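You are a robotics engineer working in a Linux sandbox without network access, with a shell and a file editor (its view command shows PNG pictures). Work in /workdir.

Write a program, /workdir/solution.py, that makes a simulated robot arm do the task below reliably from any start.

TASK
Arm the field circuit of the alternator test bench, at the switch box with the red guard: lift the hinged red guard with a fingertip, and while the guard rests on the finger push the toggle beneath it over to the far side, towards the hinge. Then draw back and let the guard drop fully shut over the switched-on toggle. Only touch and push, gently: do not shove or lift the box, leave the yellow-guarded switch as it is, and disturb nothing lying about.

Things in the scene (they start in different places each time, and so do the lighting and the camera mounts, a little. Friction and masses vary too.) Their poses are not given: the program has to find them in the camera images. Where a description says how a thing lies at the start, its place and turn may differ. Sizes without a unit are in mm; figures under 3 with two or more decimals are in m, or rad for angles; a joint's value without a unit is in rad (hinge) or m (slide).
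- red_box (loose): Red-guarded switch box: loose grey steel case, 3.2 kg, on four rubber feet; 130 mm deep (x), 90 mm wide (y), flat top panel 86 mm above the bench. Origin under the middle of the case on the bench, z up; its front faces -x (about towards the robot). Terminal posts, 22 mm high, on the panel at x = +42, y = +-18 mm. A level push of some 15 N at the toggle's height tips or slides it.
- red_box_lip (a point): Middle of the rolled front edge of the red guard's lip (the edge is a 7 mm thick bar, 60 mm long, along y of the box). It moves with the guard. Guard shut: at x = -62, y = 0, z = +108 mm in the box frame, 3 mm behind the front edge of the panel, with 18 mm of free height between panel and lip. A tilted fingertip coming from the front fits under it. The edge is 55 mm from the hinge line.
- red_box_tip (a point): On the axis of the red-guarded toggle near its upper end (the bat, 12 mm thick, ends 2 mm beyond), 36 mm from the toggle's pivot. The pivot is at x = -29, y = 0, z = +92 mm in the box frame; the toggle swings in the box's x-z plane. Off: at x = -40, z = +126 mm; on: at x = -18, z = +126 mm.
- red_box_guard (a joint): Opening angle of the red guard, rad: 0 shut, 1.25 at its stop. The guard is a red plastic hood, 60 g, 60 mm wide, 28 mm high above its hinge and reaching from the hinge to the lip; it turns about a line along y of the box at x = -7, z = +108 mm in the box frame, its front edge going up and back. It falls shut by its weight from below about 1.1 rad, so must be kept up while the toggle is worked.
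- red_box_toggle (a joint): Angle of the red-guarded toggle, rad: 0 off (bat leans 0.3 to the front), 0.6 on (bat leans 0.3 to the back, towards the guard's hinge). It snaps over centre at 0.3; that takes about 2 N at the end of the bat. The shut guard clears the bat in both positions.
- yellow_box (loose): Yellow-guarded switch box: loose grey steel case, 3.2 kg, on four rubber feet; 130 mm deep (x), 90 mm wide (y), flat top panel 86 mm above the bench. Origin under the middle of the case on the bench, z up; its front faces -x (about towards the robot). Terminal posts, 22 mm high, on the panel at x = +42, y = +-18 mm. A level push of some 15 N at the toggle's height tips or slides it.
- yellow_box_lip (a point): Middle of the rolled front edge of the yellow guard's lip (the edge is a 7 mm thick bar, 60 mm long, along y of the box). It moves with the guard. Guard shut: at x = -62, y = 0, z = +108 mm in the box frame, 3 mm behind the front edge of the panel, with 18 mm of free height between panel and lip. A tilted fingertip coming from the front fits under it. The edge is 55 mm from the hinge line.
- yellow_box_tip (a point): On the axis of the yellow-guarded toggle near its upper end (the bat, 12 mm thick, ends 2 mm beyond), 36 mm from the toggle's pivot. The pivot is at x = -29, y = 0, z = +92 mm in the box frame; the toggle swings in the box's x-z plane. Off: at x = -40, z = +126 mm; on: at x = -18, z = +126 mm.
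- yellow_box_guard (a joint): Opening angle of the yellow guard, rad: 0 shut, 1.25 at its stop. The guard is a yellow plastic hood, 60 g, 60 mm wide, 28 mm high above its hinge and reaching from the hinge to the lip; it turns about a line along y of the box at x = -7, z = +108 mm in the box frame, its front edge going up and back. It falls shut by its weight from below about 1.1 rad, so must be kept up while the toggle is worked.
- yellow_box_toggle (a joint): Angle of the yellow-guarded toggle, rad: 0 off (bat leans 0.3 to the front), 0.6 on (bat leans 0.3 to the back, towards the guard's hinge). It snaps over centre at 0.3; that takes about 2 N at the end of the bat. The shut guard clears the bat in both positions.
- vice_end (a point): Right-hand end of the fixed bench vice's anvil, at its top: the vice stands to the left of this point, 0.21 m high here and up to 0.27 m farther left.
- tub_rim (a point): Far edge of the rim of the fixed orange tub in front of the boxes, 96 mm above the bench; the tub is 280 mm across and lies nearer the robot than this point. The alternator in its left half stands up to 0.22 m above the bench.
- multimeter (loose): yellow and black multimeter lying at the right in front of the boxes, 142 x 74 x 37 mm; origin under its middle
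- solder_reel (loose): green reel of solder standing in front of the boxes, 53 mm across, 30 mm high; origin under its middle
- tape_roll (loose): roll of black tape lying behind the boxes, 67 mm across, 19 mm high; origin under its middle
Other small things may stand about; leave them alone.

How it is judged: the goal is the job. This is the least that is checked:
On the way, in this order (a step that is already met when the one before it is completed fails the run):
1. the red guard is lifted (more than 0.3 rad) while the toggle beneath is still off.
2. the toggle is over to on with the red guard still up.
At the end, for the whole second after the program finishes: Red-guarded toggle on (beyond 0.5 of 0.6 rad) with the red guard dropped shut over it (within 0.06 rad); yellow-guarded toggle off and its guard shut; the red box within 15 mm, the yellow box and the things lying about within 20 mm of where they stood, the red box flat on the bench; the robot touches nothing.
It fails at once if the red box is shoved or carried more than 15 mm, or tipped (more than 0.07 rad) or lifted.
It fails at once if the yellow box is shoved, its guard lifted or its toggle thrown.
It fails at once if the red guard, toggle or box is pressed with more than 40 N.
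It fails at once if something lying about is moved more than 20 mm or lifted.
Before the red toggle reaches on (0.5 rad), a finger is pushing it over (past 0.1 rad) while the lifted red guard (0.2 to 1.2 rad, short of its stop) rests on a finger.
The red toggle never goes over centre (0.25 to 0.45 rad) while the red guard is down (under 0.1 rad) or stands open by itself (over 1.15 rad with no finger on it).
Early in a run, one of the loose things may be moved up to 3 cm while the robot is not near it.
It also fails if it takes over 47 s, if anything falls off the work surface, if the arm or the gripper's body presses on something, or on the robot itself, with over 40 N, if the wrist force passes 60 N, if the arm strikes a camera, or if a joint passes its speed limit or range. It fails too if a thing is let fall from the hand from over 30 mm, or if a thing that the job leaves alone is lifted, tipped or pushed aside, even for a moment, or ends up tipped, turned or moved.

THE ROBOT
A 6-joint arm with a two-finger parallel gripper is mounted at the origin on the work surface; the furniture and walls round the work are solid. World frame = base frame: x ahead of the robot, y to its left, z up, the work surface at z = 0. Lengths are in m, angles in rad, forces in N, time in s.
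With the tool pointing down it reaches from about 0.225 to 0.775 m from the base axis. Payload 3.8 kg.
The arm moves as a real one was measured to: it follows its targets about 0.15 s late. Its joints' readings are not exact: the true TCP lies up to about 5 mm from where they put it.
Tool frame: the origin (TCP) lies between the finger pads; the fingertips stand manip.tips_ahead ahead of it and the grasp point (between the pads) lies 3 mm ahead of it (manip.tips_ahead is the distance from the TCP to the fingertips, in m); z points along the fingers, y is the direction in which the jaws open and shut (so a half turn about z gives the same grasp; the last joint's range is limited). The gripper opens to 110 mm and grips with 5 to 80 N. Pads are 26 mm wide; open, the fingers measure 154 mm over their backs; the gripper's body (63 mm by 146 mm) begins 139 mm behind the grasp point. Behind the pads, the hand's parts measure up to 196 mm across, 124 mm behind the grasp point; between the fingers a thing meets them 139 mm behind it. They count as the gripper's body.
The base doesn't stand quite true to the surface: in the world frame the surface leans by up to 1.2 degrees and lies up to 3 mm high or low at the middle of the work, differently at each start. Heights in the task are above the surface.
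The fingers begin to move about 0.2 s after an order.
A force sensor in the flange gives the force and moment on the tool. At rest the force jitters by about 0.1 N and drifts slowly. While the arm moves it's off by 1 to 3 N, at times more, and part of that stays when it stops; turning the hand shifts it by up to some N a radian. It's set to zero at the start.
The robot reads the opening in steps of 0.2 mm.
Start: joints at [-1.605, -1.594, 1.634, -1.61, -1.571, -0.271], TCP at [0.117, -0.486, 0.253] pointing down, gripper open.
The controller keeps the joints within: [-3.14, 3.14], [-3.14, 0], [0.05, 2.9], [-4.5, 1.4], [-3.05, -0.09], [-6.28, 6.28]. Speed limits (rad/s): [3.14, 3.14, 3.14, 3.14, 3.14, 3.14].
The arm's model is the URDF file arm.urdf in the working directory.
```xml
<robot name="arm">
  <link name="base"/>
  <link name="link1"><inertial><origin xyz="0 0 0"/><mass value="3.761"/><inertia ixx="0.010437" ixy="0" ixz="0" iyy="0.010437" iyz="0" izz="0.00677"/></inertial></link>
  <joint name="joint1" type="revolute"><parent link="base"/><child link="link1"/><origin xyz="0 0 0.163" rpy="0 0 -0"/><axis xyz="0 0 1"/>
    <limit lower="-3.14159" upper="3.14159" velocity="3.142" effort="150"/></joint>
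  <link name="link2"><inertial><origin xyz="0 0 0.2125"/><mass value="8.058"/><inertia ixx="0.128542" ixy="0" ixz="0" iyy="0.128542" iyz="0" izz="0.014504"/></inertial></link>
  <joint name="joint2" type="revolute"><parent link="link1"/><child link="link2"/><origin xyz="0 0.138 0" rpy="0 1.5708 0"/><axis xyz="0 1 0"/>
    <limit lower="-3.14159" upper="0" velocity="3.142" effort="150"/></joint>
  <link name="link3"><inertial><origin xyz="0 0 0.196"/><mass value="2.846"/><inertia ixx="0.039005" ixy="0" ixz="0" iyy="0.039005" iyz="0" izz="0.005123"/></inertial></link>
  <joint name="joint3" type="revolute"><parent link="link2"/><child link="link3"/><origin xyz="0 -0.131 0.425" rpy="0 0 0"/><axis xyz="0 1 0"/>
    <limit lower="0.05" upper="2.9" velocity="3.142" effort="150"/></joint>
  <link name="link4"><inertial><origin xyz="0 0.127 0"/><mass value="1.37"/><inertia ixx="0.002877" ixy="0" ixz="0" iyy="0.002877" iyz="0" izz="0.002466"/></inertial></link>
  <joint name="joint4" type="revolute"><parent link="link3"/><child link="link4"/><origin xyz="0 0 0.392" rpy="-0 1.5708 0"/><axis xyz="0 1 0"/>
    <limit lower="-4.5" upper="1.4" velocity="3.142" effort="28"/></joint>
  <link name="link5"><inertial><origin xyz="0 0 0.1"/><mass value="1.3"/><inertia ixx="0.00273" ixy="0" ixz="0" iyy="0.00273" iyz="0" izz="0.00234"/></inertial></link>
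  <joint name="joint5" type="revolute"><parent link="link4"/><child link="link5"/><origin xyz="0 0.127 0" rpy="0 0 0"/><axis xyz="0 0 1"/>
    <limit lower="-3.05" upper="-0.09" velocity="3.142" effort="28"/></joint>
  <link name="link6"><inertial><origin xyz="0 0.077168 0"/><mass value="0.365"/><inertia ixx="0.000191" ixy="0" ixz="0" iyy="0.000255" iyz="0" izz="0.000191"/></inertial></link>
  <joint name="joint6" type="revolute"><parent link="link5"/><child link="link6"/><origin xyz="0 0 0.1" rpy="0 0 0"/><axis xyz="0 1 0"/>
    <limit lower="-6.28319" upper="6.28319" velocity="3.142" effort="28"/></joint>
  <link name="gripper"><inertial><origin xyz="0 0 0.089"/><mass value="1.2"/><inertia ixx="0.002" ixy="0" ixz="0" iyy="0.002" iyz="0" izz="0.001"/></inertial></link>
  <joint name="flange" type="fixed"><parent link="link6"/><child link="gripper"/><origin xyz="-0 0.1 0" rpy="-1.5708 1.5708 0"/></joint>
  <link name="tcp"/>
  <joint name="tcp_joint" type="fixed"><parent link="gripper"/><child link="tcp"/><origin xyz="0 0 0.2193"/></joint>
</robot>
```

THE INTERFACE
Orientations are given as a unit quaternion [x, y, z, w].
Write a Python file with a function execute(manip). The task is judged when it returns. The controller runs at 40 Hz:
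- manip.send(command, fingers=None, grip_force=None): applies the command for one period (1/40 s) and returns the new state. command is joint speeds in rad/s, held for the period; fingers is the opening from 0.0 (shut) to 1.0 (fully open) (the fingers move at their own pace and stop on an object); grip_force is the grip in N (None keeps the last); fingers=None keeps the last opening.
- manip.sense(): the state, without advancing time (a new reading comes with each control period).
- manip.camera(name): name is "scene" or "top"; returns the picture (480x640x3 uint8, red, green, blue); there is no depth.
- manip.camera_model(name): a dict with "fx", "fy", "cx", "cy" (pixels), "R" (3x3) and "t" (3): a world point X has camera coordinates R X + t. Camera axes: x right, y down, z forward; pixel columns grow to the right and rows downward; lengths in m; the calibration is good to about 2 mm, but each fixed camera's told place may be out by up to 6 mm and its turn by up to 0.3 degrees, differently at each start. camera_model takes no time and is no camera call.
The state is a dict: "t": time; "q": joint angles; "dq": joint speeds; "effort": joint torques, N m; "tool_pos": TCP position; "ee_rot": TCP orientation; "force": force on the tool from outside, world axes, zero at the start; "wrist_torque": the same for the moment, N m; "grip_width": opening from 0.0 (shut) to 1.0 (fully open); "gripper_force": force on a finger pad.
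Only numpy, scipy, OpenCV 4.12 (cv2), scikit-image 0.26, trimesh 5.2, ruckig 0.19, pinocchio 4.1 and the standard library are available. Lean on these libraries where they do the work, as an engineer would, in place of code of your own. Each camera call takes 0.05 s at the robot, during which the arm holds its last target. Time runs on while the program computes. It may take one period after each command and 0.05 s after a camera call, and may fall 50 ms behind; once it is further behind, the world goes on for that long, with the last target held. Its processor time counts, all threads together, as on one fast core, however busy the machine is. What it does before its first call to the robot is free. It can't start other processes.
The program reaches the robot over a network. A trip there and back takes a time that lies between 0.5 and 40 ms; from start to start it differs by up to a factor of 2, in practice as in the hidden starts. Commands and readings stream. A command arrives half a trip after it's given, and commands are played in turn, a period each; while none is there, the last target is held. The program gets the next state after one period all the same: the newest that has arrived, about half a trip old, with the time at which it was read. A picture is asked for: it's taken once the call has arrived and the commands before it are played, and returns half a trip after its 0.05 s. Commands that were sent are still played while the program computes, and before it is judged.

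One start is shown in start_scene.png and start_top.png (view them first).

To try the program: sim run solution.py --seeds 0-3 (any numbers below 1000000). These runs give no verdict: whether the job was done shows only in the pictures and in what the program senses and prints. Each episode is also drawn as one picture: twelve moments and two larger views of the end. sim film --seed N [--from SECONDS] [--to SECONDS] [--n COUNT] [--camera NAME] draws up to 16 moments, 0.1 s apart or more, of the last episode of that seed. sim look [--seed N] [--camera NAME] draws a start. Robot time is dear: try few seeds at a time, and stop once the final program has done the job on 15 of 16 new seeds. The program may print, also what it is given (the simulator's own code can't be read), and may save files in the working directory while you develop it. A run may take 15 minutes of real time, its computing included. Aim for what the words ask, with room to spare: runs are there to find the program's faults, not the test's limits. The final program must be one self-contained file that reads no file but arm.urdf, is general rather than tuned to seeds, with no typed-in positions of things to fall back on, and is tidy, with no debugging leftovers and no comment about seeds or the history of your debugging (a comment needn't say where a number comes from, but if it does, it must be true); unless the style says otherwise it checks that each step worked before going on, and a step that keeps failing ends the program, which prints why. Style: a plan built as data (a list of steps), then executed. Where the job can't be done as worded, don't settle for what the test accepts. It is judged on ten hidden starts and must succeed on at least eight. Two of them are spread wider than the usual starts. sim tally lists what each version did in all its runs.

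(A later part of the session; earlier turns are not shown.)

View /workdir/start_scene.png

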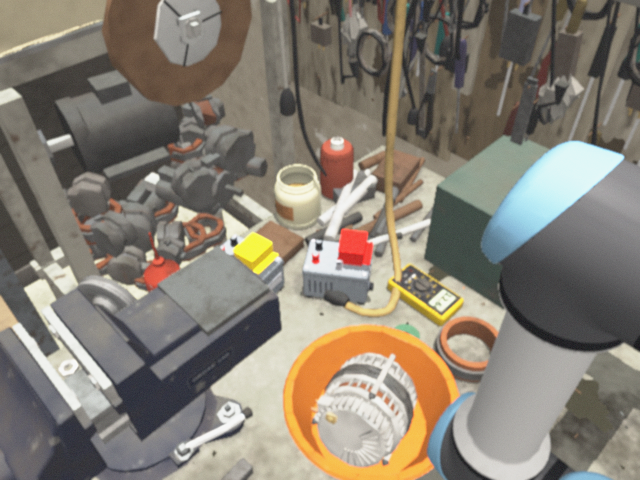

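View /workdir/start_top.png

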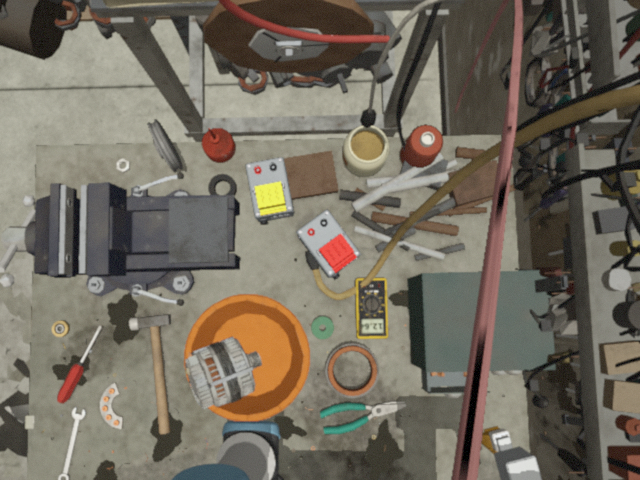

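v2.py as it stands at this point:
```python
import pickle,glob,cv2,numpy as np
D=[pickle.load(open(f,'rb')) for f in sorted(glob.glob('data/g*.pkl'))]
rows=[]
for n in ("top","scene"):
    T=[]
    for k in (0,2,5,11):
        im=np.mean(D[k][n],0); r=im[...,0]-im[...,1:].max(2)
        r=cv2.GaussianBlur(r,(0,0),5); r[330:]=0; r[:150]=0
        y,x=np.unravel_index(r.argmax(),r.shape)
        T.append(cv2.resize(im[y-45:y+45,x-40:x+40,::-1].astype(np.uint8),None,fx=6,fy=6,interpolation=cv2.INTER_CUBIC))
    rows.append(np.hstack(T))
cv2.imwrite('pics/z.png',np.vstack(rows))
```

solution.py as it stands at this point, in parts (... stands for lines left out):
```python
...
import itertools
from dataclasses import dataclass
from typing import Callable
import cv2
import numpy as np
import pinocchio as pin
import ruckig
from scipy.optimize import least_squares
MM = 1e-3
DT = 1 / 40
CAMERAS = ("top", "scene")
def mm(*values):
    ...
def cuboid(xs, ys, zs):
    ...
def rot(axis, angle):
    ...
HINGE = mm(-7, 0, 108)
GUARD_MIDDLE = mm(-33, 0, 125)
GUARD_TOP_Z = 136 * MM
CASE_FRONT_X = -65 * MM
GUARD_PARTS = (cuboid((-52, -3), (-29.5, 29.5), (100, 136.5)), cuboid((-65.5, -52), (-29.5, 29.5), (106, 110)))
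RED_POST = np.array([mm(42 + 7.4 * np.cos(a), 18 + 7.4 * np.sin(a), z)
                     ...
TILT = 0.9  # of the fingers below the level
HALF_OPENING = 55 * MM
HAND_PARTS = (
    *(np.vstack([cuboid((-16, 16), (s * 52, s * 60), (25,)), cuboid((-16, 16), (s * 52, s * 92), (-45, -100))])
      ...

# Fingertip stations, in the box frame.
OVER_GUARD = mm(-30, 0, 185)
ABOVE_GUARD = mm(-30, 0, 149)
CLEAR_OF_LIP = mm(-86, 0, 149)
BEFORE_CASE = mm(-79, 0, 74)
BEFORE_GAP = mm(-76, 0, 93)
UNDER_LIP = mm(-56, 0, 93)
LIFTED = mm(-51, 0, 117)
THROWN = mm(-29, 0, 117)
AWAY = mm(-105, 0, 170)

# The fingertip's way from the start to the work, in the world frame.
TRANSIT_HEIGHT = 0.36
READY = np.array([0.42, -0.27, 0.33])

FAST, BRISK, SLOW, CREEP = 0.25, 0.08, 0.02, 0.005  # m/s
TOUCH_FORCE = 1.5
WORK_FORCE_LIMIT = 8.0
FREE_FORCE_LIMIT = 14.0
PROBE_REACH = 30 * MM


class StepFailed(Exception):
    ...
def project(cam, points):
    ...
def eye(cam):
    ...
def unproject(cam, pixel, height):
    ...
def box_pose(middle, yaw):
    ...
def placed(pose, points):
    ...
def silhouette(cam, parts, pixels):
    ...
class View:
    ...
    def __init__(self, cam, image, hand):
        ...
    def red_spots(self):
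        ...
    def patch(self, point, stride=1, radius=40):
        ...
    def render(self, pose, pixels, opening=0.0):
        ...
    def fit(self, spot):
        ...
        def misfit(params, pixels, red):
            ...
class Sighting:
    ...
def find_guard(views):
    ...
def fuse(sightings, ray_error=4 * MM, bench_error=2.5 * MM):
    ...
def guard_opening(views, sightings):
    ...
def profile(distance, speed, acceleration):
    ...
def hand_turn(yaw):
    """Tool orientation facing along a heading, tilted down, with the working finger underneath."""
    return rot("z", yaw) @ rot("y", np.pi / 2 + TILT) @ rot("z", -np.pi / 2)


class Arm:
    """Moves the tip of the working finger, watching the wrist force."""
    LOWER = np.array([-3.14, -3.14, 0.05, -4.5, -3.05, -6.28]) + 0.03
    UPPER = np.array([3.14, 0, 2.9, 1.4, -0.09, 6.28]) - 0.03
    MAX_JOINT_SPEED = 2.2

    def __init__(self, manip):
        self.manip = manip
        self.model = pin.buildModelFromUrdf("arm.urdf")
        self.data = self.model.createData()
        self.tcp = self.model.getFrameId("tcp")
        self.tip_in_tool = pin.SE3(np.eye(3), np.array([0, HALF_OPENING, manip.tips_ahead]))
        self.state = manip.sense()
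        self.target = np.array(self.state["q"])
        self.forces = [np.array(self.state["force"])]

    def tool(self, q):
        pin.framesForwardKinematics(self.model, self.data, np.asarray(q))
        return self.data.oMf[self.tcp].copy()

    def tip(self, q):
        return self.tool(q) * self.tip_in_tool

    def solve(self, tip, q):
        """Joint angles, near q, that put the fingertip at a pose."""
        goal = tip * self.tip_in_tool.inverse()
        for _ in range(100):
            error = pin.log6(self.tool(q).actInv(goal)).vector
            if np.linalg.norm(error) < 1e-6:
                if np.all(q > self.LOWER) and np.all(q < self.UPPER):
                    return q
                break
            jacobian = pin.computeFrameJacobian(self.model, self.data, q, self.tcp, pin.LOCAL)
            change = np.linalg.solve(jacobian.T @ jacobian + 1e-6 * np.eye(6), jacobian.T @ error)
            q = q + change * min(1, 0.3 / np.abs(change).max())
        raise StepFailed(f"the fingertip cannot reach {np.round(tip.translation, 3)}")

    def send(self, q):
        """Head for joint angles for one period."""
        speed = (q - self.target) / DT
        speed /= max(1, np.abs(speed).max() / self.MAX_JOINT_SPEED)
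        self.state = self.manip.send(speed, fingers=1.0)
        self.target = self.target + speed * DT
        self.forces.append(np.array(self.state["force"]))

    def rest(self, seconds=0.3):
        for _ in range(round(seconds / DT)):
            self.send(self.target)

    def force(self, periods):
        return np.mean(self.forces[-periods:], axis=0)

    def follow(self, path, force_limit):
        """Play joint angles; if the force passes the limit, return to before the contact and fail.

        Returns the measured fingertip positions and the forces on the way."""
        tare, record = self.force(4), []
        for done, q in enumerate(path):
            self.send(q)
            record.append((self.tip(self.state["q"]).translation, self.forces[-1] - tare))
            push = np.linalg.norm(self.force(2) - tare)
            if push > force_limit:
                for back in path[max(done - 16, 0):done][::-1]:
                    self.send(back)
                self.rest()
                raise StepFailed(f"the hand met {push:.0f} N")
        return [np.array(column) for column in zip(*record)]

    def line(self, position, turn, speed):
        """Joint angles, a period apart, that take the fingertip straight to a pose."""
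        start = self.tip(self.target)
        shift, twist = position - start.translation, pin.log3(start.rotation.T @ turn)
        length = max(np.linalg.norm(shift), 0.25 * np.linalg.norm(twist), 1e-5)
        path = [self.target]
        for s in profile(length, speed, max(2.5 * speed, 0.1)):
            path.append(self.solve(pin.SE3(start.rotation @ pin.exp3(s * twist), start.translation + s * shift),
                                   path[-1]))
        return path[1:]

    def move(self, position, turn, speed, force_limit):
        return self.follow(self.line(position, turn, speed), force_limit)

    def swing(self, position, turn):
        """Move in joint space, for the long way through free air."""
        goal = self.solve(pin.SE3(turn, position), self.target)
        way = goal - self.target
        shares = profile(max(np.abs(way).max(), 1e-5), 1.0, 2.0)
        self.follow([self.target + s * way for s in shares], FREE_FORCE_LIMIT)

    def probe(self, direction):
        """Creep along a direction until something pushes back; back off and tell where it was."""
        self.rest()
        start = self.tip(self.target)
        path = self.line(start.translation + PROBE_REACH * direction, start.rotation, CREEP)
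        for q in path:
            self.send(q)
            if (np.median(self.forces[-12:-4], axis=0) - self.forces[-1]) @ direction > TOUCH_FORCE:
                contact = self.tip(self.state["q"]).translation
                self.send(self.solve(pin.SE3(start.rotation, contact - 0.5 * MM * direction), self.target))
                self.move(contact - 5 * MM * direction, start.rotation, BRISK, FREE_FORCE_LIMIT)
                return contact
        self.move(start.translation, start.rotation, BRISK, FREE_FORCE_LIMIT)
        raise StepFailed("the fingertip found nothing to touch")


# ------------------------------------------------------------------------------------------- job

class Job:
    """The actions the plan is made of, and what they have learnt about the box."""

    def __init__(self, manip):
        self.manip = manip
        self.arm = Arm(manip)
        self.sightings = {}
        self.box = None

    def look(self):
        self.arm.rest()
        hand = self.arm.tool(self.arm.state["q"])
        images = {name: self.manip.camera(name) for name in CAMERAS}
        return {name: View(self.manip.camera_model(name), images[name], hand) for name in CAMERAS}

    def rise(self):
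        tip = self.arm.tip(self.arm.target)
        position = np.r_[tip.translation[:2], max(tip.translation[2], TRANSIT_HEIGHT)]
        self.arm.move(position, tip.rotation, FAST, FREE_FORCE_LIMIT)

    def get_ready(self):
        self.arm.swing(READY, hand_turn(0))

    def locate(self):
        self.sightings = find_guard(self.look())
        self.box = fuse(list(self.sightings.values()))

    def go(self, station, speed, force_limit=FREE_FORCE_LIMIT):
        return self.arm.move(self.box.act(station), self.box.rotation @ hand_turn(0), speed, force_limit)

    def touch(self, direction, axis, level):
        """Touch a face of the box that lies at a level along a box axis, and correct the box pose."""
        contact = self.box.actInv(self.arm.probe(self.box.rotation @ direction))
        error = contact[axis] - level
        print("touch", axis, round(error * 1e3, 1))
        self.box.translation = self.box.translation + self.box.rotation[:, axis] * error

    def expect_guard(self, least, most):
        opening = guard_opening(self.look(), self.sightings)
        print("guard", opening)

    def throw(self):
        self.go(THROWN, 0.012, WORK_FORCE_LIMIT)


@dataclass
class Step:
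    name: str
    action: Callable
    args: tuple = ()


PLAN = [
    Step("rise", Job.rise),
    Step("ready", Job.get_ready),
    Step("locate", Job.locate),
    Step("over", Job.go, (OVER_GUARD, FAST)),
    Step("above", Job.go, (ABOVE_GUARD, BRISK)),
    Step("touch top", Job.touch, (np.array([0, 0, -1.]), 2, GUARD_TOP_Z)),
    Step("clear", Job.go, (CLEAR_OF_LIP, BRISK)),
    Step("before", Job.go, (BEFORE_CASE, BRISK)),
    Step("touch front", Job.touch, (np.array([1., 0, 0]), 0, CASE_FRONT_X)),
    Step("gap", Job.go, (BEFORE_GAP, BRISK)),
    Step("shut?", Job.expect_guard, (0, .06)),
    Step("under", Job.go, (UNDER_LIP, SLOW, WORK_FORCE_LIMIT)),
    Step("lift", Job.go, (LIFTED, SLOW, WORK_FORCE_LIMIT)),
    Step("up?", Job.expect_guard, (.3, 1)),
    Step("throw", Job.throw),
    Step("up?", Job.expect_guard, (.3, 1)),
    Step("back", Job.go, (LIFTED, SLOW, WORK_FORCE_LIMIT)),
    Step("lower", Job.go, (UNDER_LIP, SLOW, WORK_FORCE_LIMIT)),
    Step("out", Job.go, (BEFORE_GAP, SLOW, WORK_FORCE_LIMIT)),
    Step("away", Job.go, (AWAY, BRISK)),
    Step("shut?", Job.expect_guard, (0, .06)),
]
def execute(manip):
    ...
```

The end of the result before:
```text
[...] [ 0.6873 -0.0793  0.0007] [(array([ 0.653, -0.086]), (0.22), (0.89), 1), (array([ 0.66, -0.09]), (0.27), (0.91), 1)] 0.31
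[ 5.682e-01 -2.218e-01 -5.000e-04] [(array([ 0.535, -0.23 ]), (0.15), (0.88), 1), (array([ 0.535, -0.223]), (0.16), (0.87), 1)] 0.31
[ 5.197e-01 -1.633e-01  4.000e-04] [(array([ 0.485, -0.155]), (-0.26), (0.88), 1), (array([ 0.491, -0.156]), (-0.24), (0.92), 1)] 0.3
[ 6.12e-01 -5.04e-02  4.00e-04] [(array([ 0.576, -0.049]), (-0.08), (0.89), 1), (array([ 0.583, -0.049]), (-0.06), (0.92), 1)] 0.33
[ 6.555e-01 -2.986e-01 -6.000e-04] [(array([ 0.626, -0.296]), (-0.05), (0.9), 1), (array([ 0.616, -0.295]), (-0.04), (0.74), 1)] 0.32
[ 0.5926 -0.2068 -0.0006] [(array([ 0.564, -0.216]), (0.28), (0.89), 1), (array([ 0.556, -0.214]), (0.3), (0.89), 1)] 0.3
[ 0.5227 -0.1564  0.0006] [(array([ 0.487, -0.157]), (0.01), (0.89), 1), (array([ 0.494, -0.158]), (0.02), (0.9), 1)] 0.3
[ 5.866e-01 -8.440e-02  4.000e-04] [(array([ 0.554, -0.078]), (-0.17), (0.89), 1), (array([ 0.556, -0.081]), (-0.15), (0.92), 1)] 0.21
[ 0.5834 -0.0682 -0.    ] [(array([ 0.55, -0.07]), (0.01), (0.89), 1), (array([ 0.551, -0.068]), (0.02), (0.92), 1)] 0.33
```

```bash
cd /workdir; cat solution.py tail.py > dev.py; sim run dev.py --seeds 0
cat > pl.py <<'E'
import pickle,sys,glob,cv2
from solution import *
class M:
    tips_ahead=.022
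    def sense(s): return dict(q=np.zeros(6),force=np.zeros(3))
a=Arm(M())
def load(f):
    log,pics,cams=pickle.load(open(f,'rb')); B=pin.SE3(log[-1][2])
    t=np.array([l[0]['t'] for l in log]); P=np.array([B.actInv(a.tip(l[0]['q']).translation) for l in log])*1e3
    Fo=np.array([B.rotation.T@l[0]['force'] for l in log]); return t,P,Fo,pics,cams,B,log
def plot(t,P,Fo,t0,W=1800,H=450):
    im=np.full((H,W,3),255,np.uint8); k=t>t0; x=((t[k]-t0)/(t[-1]-t0)*(W-1))
    Fo=Fo-np.median(Fo[k],0)
    for v in range(-8,9): cv2.line(im,(0,H//2-v*H//18),(W,H//2-v*H//18),(225,)*3 if v else (0,0,0))
    for s in range(int(t0)+1,int(t[-1])+1): cv2.putText(im,str(s),(int((s-t0)/(t[-1]-t0)*W),H-3),0,.4,(0,0,0))
    for y,c in ((Fo[k,0],(0,0,255)),(Fo[k,1],(0,180,0)),(Fo[k,2],(255,0,0)),((P[k,0]+60)/10,(180,180,255)),((P[k,2]-110)/10,(255,200,150))):
        cv2.polylines(im,[np.c_[x,H/2-y*H/18].astype(np.int32)],False,c)
    return im
def crops(pics,cams,B,S=3):
    rows=[]
    for n in CAMERAS:
        u,v=project(cams[n],B.act(GUARD_MIDDLE)).astype(int)
        rows.append(np.hstack([cv2.resize(p[1][v-50:v+50,u-50:u+50,::-1],None,fx=S,fy=S,interpolation=cv2.INTER_CUBIC) for p in pics if p[0]==n]))
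    return np.vstack(rows)
if __name__=="__main__":
    out=[]
    for f in sys.argv[1:] or sorted(glob.glob('data/r*'))[-1:]:
        t,P,Fo,pics,cams,B,log=load(f); c=crops(pics,cams,B)[:,:1800]
        out+=[plot(t,P,Fo,6),np.pad(c,((0,0),(0,1800-c.shape[1]),(0,0)))]
    cv2.imwrite('pics/z.png',np.vstack(out))
E
python3 pl.py
```

View /workdir/pics/z.png

```text
seed 0: ran (22.15 s, 0.24 s of it while the program computed)
  peaks (forces smoothed over 0.04 s; joint_speed as a share of its limit): {'wrist_N': 8.17, 'joint_speed': 0.32}
  printed:
    rise 1.05
    ready 4.1
    locate 4.4
    over 6.63
    above 7.63
    touch 2 8.0
    touch top 9.66
    clear 10.91
    before 12.38
    touch 0 2.4
    touch front 16.68
    gap 17.46
    guard 0.0
    shut? 17.76
    under 19.19
    lift the hand met 8 N
    data/r1799219121137085446.pkl
seed 0 drawn, picture: /workdir/pics/film_14_0.png
1 run
```

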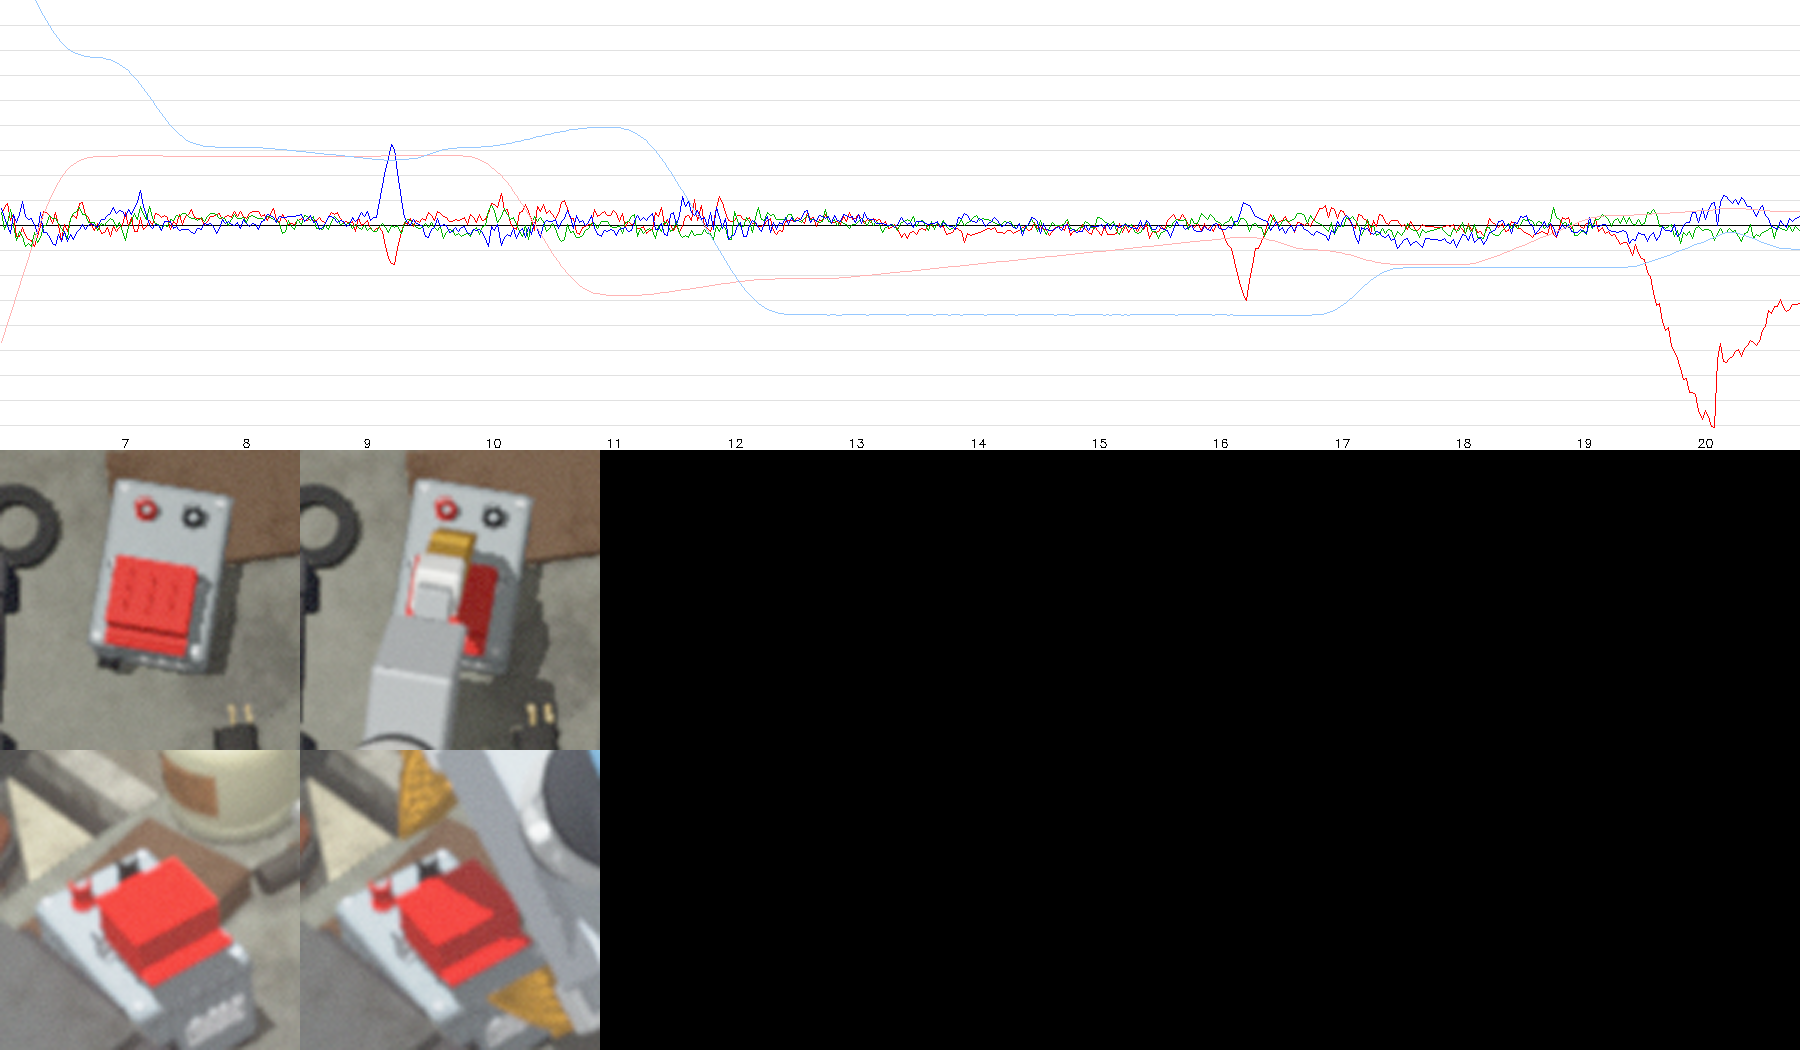

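```bash
cd /workdir; python3 - <<'E'
s=open('solution.py').read()
s=s.replace('''UNDER_LIP = mm(-56, 0, 93)
LIFTED = mm(-51, 0, 117)
THROWN = mm(-29, 0, 117)
''','''UNDER_LIP = mm(-58.5, 0, 93)
# The pad grips well and would jam if it slid under a low guard, so the lift follows the lip's arc.
LIFT_ARC = (mm(-58.5, 0, 105), mm(-57, 0, 114), mm(-54.5, 0, 121), mm(-51.5, 0, 127))
BEFORE_TOGGLE = mm(-48, 0, 119)
THROWN = mm(-29, 0, 119)
LOWER_ARC = (mm(-53, 0, 119), mm(-58.5, 0, 105), mm(-60, 0, 93))
''').replace("149)","153)").replace("0.02, 0.005","0.025, 0.007")
a=s.index("    def line(");b=s.index("    def swing(")
s=s[:a]+'''    def route(self, positions, turn, speed):
        """Joint angles, a period apart, that take the fingertip through positions and to a turn."""
        start = self.tip(self.target)
        corners = np.vstack([start.translation, positions])
        marks = np.r_[0, np.cumsum(np.linalg.norm(np.diff(corners, axis=0), axis=1))]
        twist = pin.log3(start.rotation.T @ turn)
        length = max(marks[-1], 0.25 * np.linalg.norm(twist), 1e-5)
        path = [self.target]
        for s in profile(length, speed, max(2.5 * speed, 0.1)):
            position = np.array([np.interp(s * marks[-1], marks, column) for column in corners.T])
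            path.append(self.solve(pin.SE3(start.rotation @ pin.exp3(s * twist), position), path[-1]))
        return path[1:]

    def move(self, positions, turn, speed, force_limit):
        return self.follow(self.route(positions, turn, speed), force_limit)

'''+s[b:]
s=s.replace("self.line(","self.route(")
s=s.replace('''    def go(self, station, speed, force_limit=FREE_FORCE_LIMIT):
        return self.arm.move(self.box.act(station),''','''    def go(self, stations, speed, force_limit=FREE_FORCE_LIMIT):
        return self.arm.move(placed(self.box, np.array(stations)),''')
s=s.replace('''    Step("lift", Job.go, (LIFTED,''','''    Step("lift", Job.go, (LIFT_ARC,''')
s=s.replace('''    Step("throw", Job.throw),''','''    Step("bt", Job.go, (BEFORE_TOGGLE, SLOW, WORK_FORCE_LIMIT)),
    Step("throw", Job.throw),''')
s=s.replace('''    Step("back", Job.go, (LIFTED, SLOW, WORK_FORCE_LIMIT)),
    Step("lower", Job.go, (UNDER_LIP,''','''    Step("back", Job.go, (BEFORE_TOGGLE, SLOW, WORK_FORCE_LIMIT)),
    Step("throw", Job.throw),
    Step("lower", Job.go, (LOWER_ARC,''')
open('solution.py','w').write(s)
E
cat solution.py tail.py > dev.py; sim run dev.py --seeds 0-1; python3 pl.py $(ls data/r*|tail -2)
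```

View /workdir/pics/z.png

```text
seed 0: ran (33.62 s, 0.55 s of it while the program computed)
  peaks (forces smoothed over 0.04 s; joint_speed as a share of its limit): {'wrist_N': 4.6, 'joint_speed': 0.32}
  printed:
    rise 1.05
    ready 4.1
    locate 4.4
    over 6.84
    above 7.79
    touch 2 8.0
    touch top 10.12
    clear 11.37
    before 12.89
    touch 0 2.6
    touch front 16.29
    gap 17.07
    guard 0.0
    shut? 17.37
    under 18.55
    lift 20.35
    guard 0.56
    up? 20.65
    bt 21.52
    throw 23.37
    guard 0.84
    up? 23.67
    back 24.93
    throw 26.78
    lower 29.21
    out 30.23
    away 31.81
    guard 0.0
    shut? 32.11
    data/r1799219222886841111.pkl
seed 1: ran (33.62 s, 0.36 s of it while the program computed)
  peaks (forces smoothed over 0.04 s; joint_speed as a share of its limit): {'wrist_N': 3.95, 'joint_speed': 0.32}
  printed:
    rise 1.05
    ready 4.1
    locate 4.4
    over 6.35
    above 7.3
    touch 2 3.0
    touch top 10.32
    clear 11.57
    before 13.1
    touch 0 1.7
    touch front 16.38
    gap 17.15
    guard 0.0
    shut? 17.45
    under 18.64
    lift 20.44
    guard 0.52
    up? 20.74
    bt 21.61
    throw 23.46
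    guard 0.76
    up? 23.76
    back 25.02
    throw 26.88
    lower 29.3
    out 30.32
    away 31.9
    guard 0.0
    shut? 32.2
    data/r1799219225653829489.pkl
seed 0 drawn, picture: /workdir/pics/film_16_0.png
seed 1 drawn, picture: /workdir/pics/film_16_1.png
2 run
```

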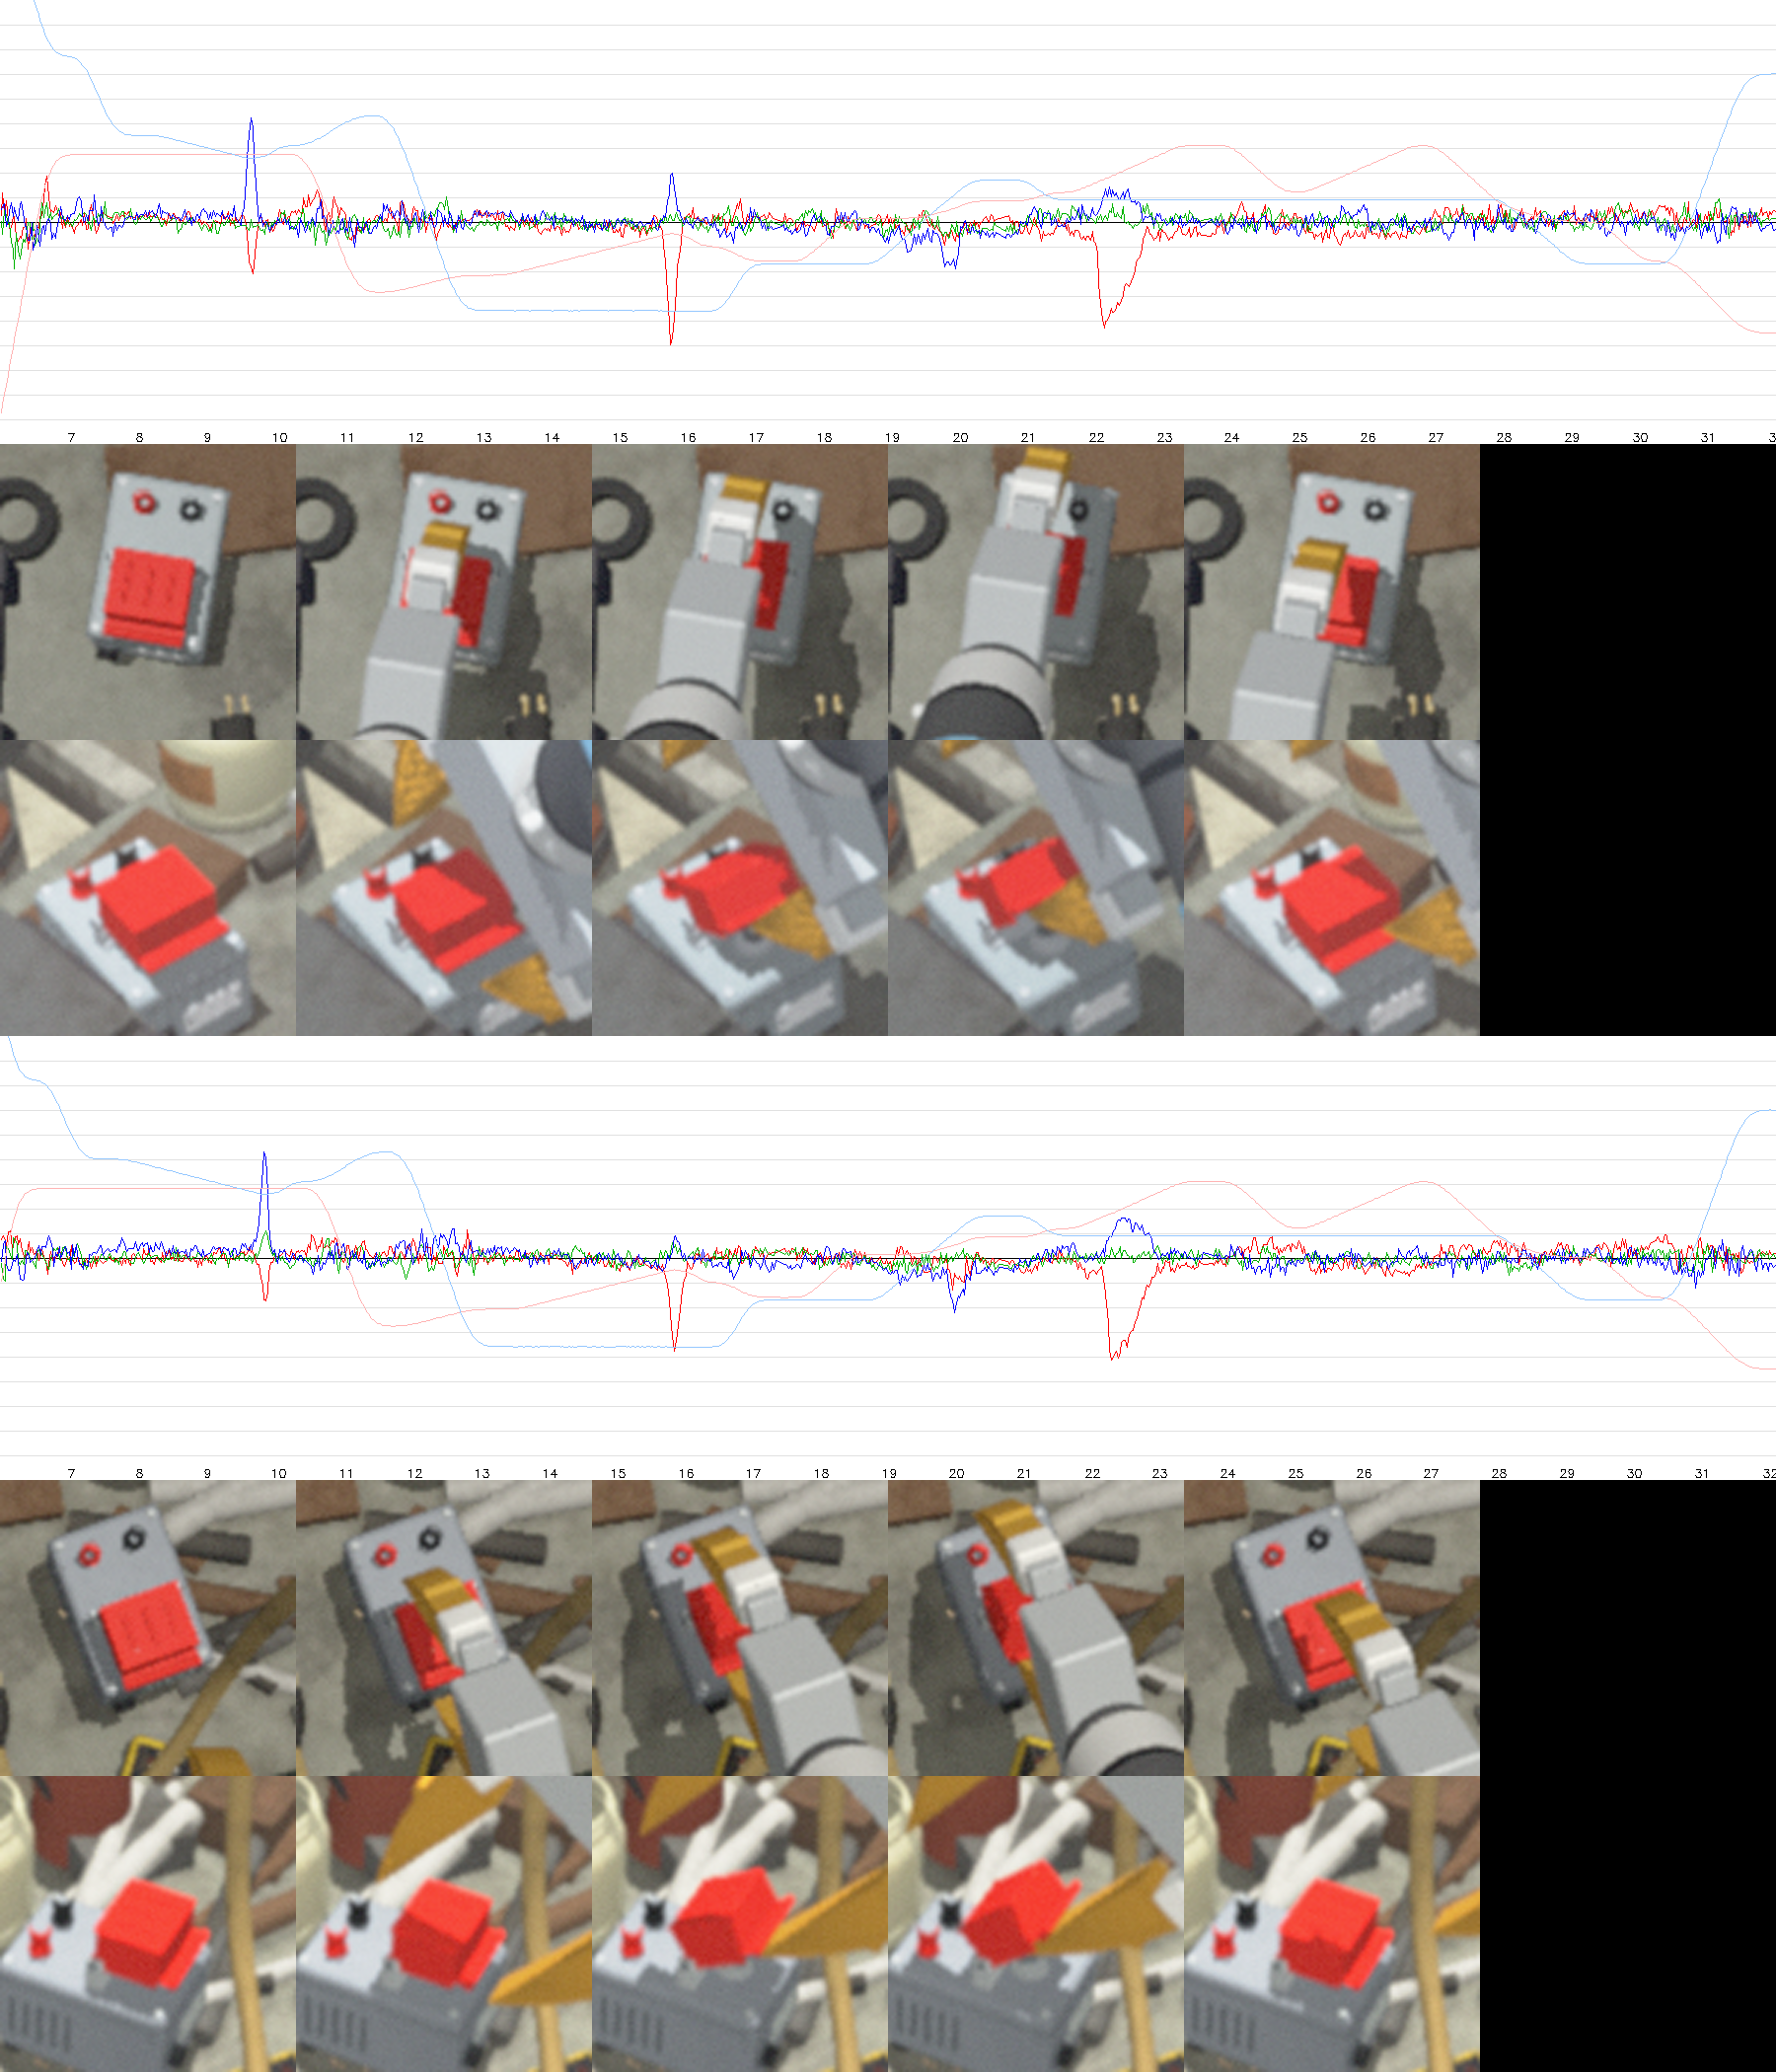

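```bash
cd /workdir; cat > t5.py <<'E'
from pl import *
for f in sorted(glob.glob('data/r*'))[-2:]:
    t,P,Fo,pics,cams,B,log=load(f); Fo-=Fo[(t>17)&(t<18)].mean(0)
    for i in np.where((t>18.6)&(t<23.5))[0][::3]: print(round(t[i],2),P[i].round(1),Fo[i-1:i+2].mean(0).round(1),round(log[i][0]['grip_width'],3))
    print()
E
python3 t5.py; sim film --seed 1 --from 18.5 --to 23.5 --n 12
```

```text
18.62 [-58.8   0.   93. ] [-0.2  0.   0. ] 1.001
18.7 [-58.6   0.   93. ] [-0.1  0.   0.1] 1.001
18.77 [-58.5  -0.   93.2] [-0.2 -0.  -0.1] 1.001
18.85 [-58.5   0.   93.7] [-0.2  0.  -0.1] 1.001
18.92 [-58.5   0.   94.7] [ 0.2 -0.1 -0.3] 1.001
19.0 [-58.5   0.   96.2] [-0.1 -0.5 -0.6] 1.001
19.08 [-58.5   0.   97.9] [ 0.1 -0.4 -0.5] 1.001
19.15 [-58.5   0.   99.7] [-0.1 -0.2 -0.3] 1.001
19.23 [-58.5  -0.  101.5] [-0.3  0.  -0.2] 1.001
19.3 [-58.5   0.  103.4] [-0.4 -0.1 -0.6] 1.001
19.38 [-58.3   0.  105.3] [-0.3 -0.4 -1.1] 1.001
19.45 [-58.1   0.  107.1] [-0.2 -0.  -0.6] 1.001
19.52 [-57.8  -0.  109. ] [ 0.1 -0.1 -0.6] 1.001
19.6 [-57.5  -0.  110.8] [ 0.3  0.3 -0.4] 1.001
19.68 [-57.2  -0.  112.7] [-0.1  0.  -0.5] 1.001
19.75 [-56.7   0.  114.5] [-0.3 -0.2 -0.3] 1.001
19.82 [-56.1  -0.  116.3] [-0.4 -0.2 -0.6] 1.001
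19.9 [-55.6  -0.  117.9] [-0.8 -0.5 -1.5] 1.001
19.98 [-55.   -0.  119.6] [-0.5 -0.5 -1.5] 1.001
20.05 [-5.430e+01 -1.000e-01  1.213e+02] [-0.7 -0.3 -1.6] 1.001
20.12 [-53.5  -0.  123. ] [-0.5 -0.6 -0.5] 1.001
20.2 [-52.7  -0.  124.6] [-0.3 -0.3 -0. ] 1.001
20.27 [-52.1  -0.  125.8] [-0.2 -0.3 -0.2] 1.001
20.35 [-51.7  -0.  126.5] [-0.1 -0.3 -0.3] 1.001
20.42 [-51.6  -0.  126.8] [-0.1 -0.4 -0.3] 1.001
20.5 [-51.5  -0.  126.9] [ 0.1 -0.3 -0.3] 1.001
20.58 [-51.5  -0.  127. ] [ 0.1 -0.4 -0.4] 1.001
20.65 [-51.5  -0.  127. ] [ 0.1 -0.2 -0.4] 1.001
20.84 [-51.5   0.  127. ] [ 0.1 -0.3 -0.4] 1.001
20.92 [-51.5  -0.  127. ] [-0.1 -0.4 -0.3] 1.001
20.99 [-51.4  -0.  126.8] [-0.3 -0.3 -0.1] 1.001
21.07 [-51.2   0.  126.3] [-0.3 -0.2  0.1] 1.001
21.14 [-50.8   0.  125.4] [-0.4  0.1  0.3] 1.001
21.22 [-50.2  -0.  124.1] [-0.1 -0.1  0.6] 1.001
21.29 [-49.6   0.  122.6] [-0.5  0.4  0.2] 1.001
21.37 [-49.   -0.  121.2] [-0.5  0.   0.5] 1.001
21.44 [-48.5   0.  120.1] [-0.5  0.2  0.3] 1.001
21.52 [-48.2   0.  119.4] [-0.4  0.1  0.2] 1.001
21.59 [-48.1   0.  119.2] [-0.1  0.3 -0. ] 1.001
21.67 [-48.    0.  119.1] [-0.2  0.3  0.1] 1.001
21.74 [-47.8   0.  119. ] [-0.4  0.3  0.2] 1.001
21.82 [-47.3   0.  119. ] [-0.5  0.4  0.3] 1.001
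21.89 [-46.6   0.  119. ] [-0.6  0.1  0.5] 1.001
21.97 [-45.8   0.  119. ] [-0.7  0.1  0.5] 1.001
22.04 [-44.9  -0.  119. ] [-0.6  0.1  0.4] 1.001
22.12 [-44.   0. 119.] [-1.   0.   0.4] 1.001
22.19 [-43.2  -0.  118.9] [-3.3  0.1  0.8] 1.001
22.27 [-42.4   0.  118.8] [-4.2  0.1  1.3] 1.001
22.34 [-41.5  -0.  118.8] [-3.7  0.5  1.4] 1.001
22.42 [-40.6   0.  118.9] [-3.5  0.2  1.2] 1.001
22.49 [-39.6  -0.  118.9] [-3.2  0.3  1.2] 1.001
22.57 [-38.7   0.  118.9] [-2.6 -0.1  1.3] 1.001
22.64 [-37.8   0.  118.9] [-2.5 -0.2  1. ] 1.001
22.72 [-36.9   0.  119. ] [-1.7 -0.2  0.9] 1.001
22.79 [-35.9   0.  119. ] [-1.1  0.2  0.5] 1.001
22.87 [-35.   0. 119.] [-0.4  0.5  0.3] 1.001
22.94 [-34.1   0.  119. ] [-0.6  0.1  0.2] 1.001
23.02 [-33.2   0.  119. ] [-0.6 -0.   0.3] 1.001
23.09 [-32.3   0.  119. ] [-0.6 -0.3  0.3] 1.001
23.17 [-31.4  -0.  119. ] [-0.6 -0.   0.1] 1.001
23.24 [-30.5   0.  119. ] [-0.7 -0.   0.1] 1.001
23.32 [-29.8   0.  119. ] [-0.4  0.2  0.1] 1.001
23.39 [-29.3  -0.  119. ] [-0.5  0.2  0.1] 1.001
23.47 [-29.1  -0.  119. ] [-0.5  0.2  0.1] 1.001

18.62 [-59.4   0.   93. ] [-0.1 -0.2  0.1] 1.001
18.69 [-58.8   0.   93. ] [-0.1 -0.4  0.1] 1.001
18.77 [-58.6   0.   93. ] [-0.2 -0.2  0.1] 1.001
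18.84 [-58.5   0.   93.1] [-0.3 -0.4  0.1] 1.001
18.92 [-58.5   0.   93.5] [-0.4 -0.6  0. ] 1.001
18.99 [-58.5   0.   94.3] [-0.2 -0.4 -0.1] 1.001
19.07 [-58.5   0.   95.7] [-0.4 -0.6 -0.2] 1.001
19.14 [-58.5   0.   97.3] [-0.5 -0.6 -0.4] 1.001
19.22 [-58.5   0.   99.1] [-0.1 -0.4 -0.3] 1.001
19.29 [-58.5   0.  100.9] [ 0.2 -0.5 -0.6] 1.001
19.37 [-58.5   0.  102.8] [-0.  -0.5 -0.6] 1.001
19.44 [-58.4   0.  104.7] [-0.2 -0.4 -0.5] 1.001
19.52 [-58.2  -0.  106.5] [-0.3 -0.5 -0.4] 1.001
19.59 [-57.9  -0.  108.4] [-0.4 -0.3 -0.4] 1.001
19.67 [-57.7   0.  110.2] [-0.8 -0.3 -0.1] 1.001
19.74 [-57.3   0.  112.1] [-0.6 -0.4 -0.4] 1.001
19.82 [-56.9   0.  113.9] [-0.2 -0.6 -0.5] 1.001
19.89 [-56.3   0.  115.7] [-0.2 -0.3 -0.4] 1.001
19.97 [-55.8  -0.  117.5] [-0.4 -0.2 -0.4] 1.001
20.04 [-55.2   0.  119.1] [-1.1 -0.2 -1.4] 1.001
20.12 [-5.450e+01  1.000e-01  1.208e+02] [-0.9 -0.1 -1.6] 1.001
20.19 [-53.8   0.  122.5] [-1.1  0.  -1.2] 1.001
20.27 [-53.   -0.  124.1] [-0.6 -0.1 -0.8] 1.001
20.34 [-52.4  -0.  125.4] [-0.5 -0.2 -0.3] 1.001
20.42 [-51.9  -0.  126.3] [-0.  -0.1 -0.2] 1.001
20.49 [-51.6   0.  126.7] [-0.3 -0.3 -0.3] 1.001
20.57 [-51.6  -0.  126.9] [-0.3 -0.5 -0.2] 1.001
20.64 [-51.5  -0.  127. ] [-0.3 -0.4 -0.4] 1.001
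20.72 [-51.5  -0.  127. ] [-0.3 -0.6 -0.3] 1.001
20.91 [-51.5  -0.  127. ] [-0.3 -0.6 -0.2] 1.001
20.98 [-51.5  -0.  127. ] [-0.4 -0.5 -0.2] 1.001
21.06 [-51.5   0.  126.9] [-0.6 -0.5  0. ] 1.001
21.13 [-51.3  -0.  126.5] [-0.7 -0.5  0.1] 1.001
21.21 [-5.100e+01 -1.000e-01  1.258e+02] [-0.7 -0.4  0. ] 1.001
21.28 [-5.050e+01 -1.000e-01  1.246e+02] [-0.6 -0.2  0.2] 1.001
21.36 [-49.8  -0.  123.1] [-0.3 -0.3  0.3] 1.001
21.43 [-49.2   0.  121.6] [-0.2 -0.2  0.5] 1.001
21.51 [-48.7   0.  120.4] [-0.3 -0.   0.2] 1.001
21.58 [-48.3   0.  119.6] [-0.1 -0.3  0.5] 1.001
21.66 [-48.1   0.  119.2] [ 0.  -0.3  0.6] 1.001
21.73 [-48.    0.  119.1] [-0.3 -0.2  0.7] 1.001
21.81 [-47.9  -0.  119. ] [-0.2 -0.3  0.6] 1.001
21.88 [-47.5   0.  119. ] [-0.4 -0.1  0.6] 1.001
21.96 [-46.9  -0.  119. ] [-0.5 -0.2  0.3] 1.001
22.03 [-46.1  -0.  119. ] [-0.9 -0.2  0.1] 1.001
22.11 [-45.3  -0.  119. ] [-0.7 -0.1  0.2] 1.001
22.18 [-44.4  -0.  119. ] [-0.8 -0.1  0.3] 1.001
22.26 [-43.5  -0.  119. ] [-0.7 -0.3  0.4] 1.001
22.33 [-4.26e+01 -1.00e-01  1.19e+02] [-2.  -0.2  0.7] 1.001
22.41 [-4.190e+01 -1.000e-01  1.189e+02] [-4.1  0.   1.2] 1.001
22.48 [-4.100e+01 -1.000e-01  1.189e+02] [-4.1 -0.1  1.6] 1.001
22.56 [-40.1  -0.2 118.9] [-3.7  0.   1.8] 1.001
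22.63 [-39.2  -0.2 119. ] [-3.6 -0.   1.8] 1.001
22.71 [-38.2  -0.2 119. ] [-3.2 -0.2  1.4] 1.001
22.78 [-3.73e+01 -1.00e-01  1.19e+02] [-2.6 -0.2  1.6] 1.001
22.86 [-3.64e+01 -1.00e-01  1.19e+02] [-1.9 -0.1  1.4] 1.001
22.93 [-3.54e+01 -1.00e-01  1.19e+02] [-1.4 -0.   1.2] 1.001
23.01 [-3.45e+01 -1.00e-01  1.19e+02] [-1.  -0.1  0.8] 1.001
23.08 [-33.6  -0.  119. ] [-0.6  0.2  0.3] 1.001
23.16 [-32.6  -0.  119. ] [-0.7 -0.2  0.3] 1.001
23.23 [-31.7  -0.  119. ] [-0.3 -0.2  0.3] 1.001
23.31 [-30.8   0.  119. ] [-0.7 -0.1  0.5] 1.001
23.38 [-30.  -0. 119.] [-0.6 -0.2  0.5] 1.001
23.46 [-29.4   0.  119. ] [-0.5 -0.1  0.3] 1.001

picture: /workdir/pics/part_0_1.png
```

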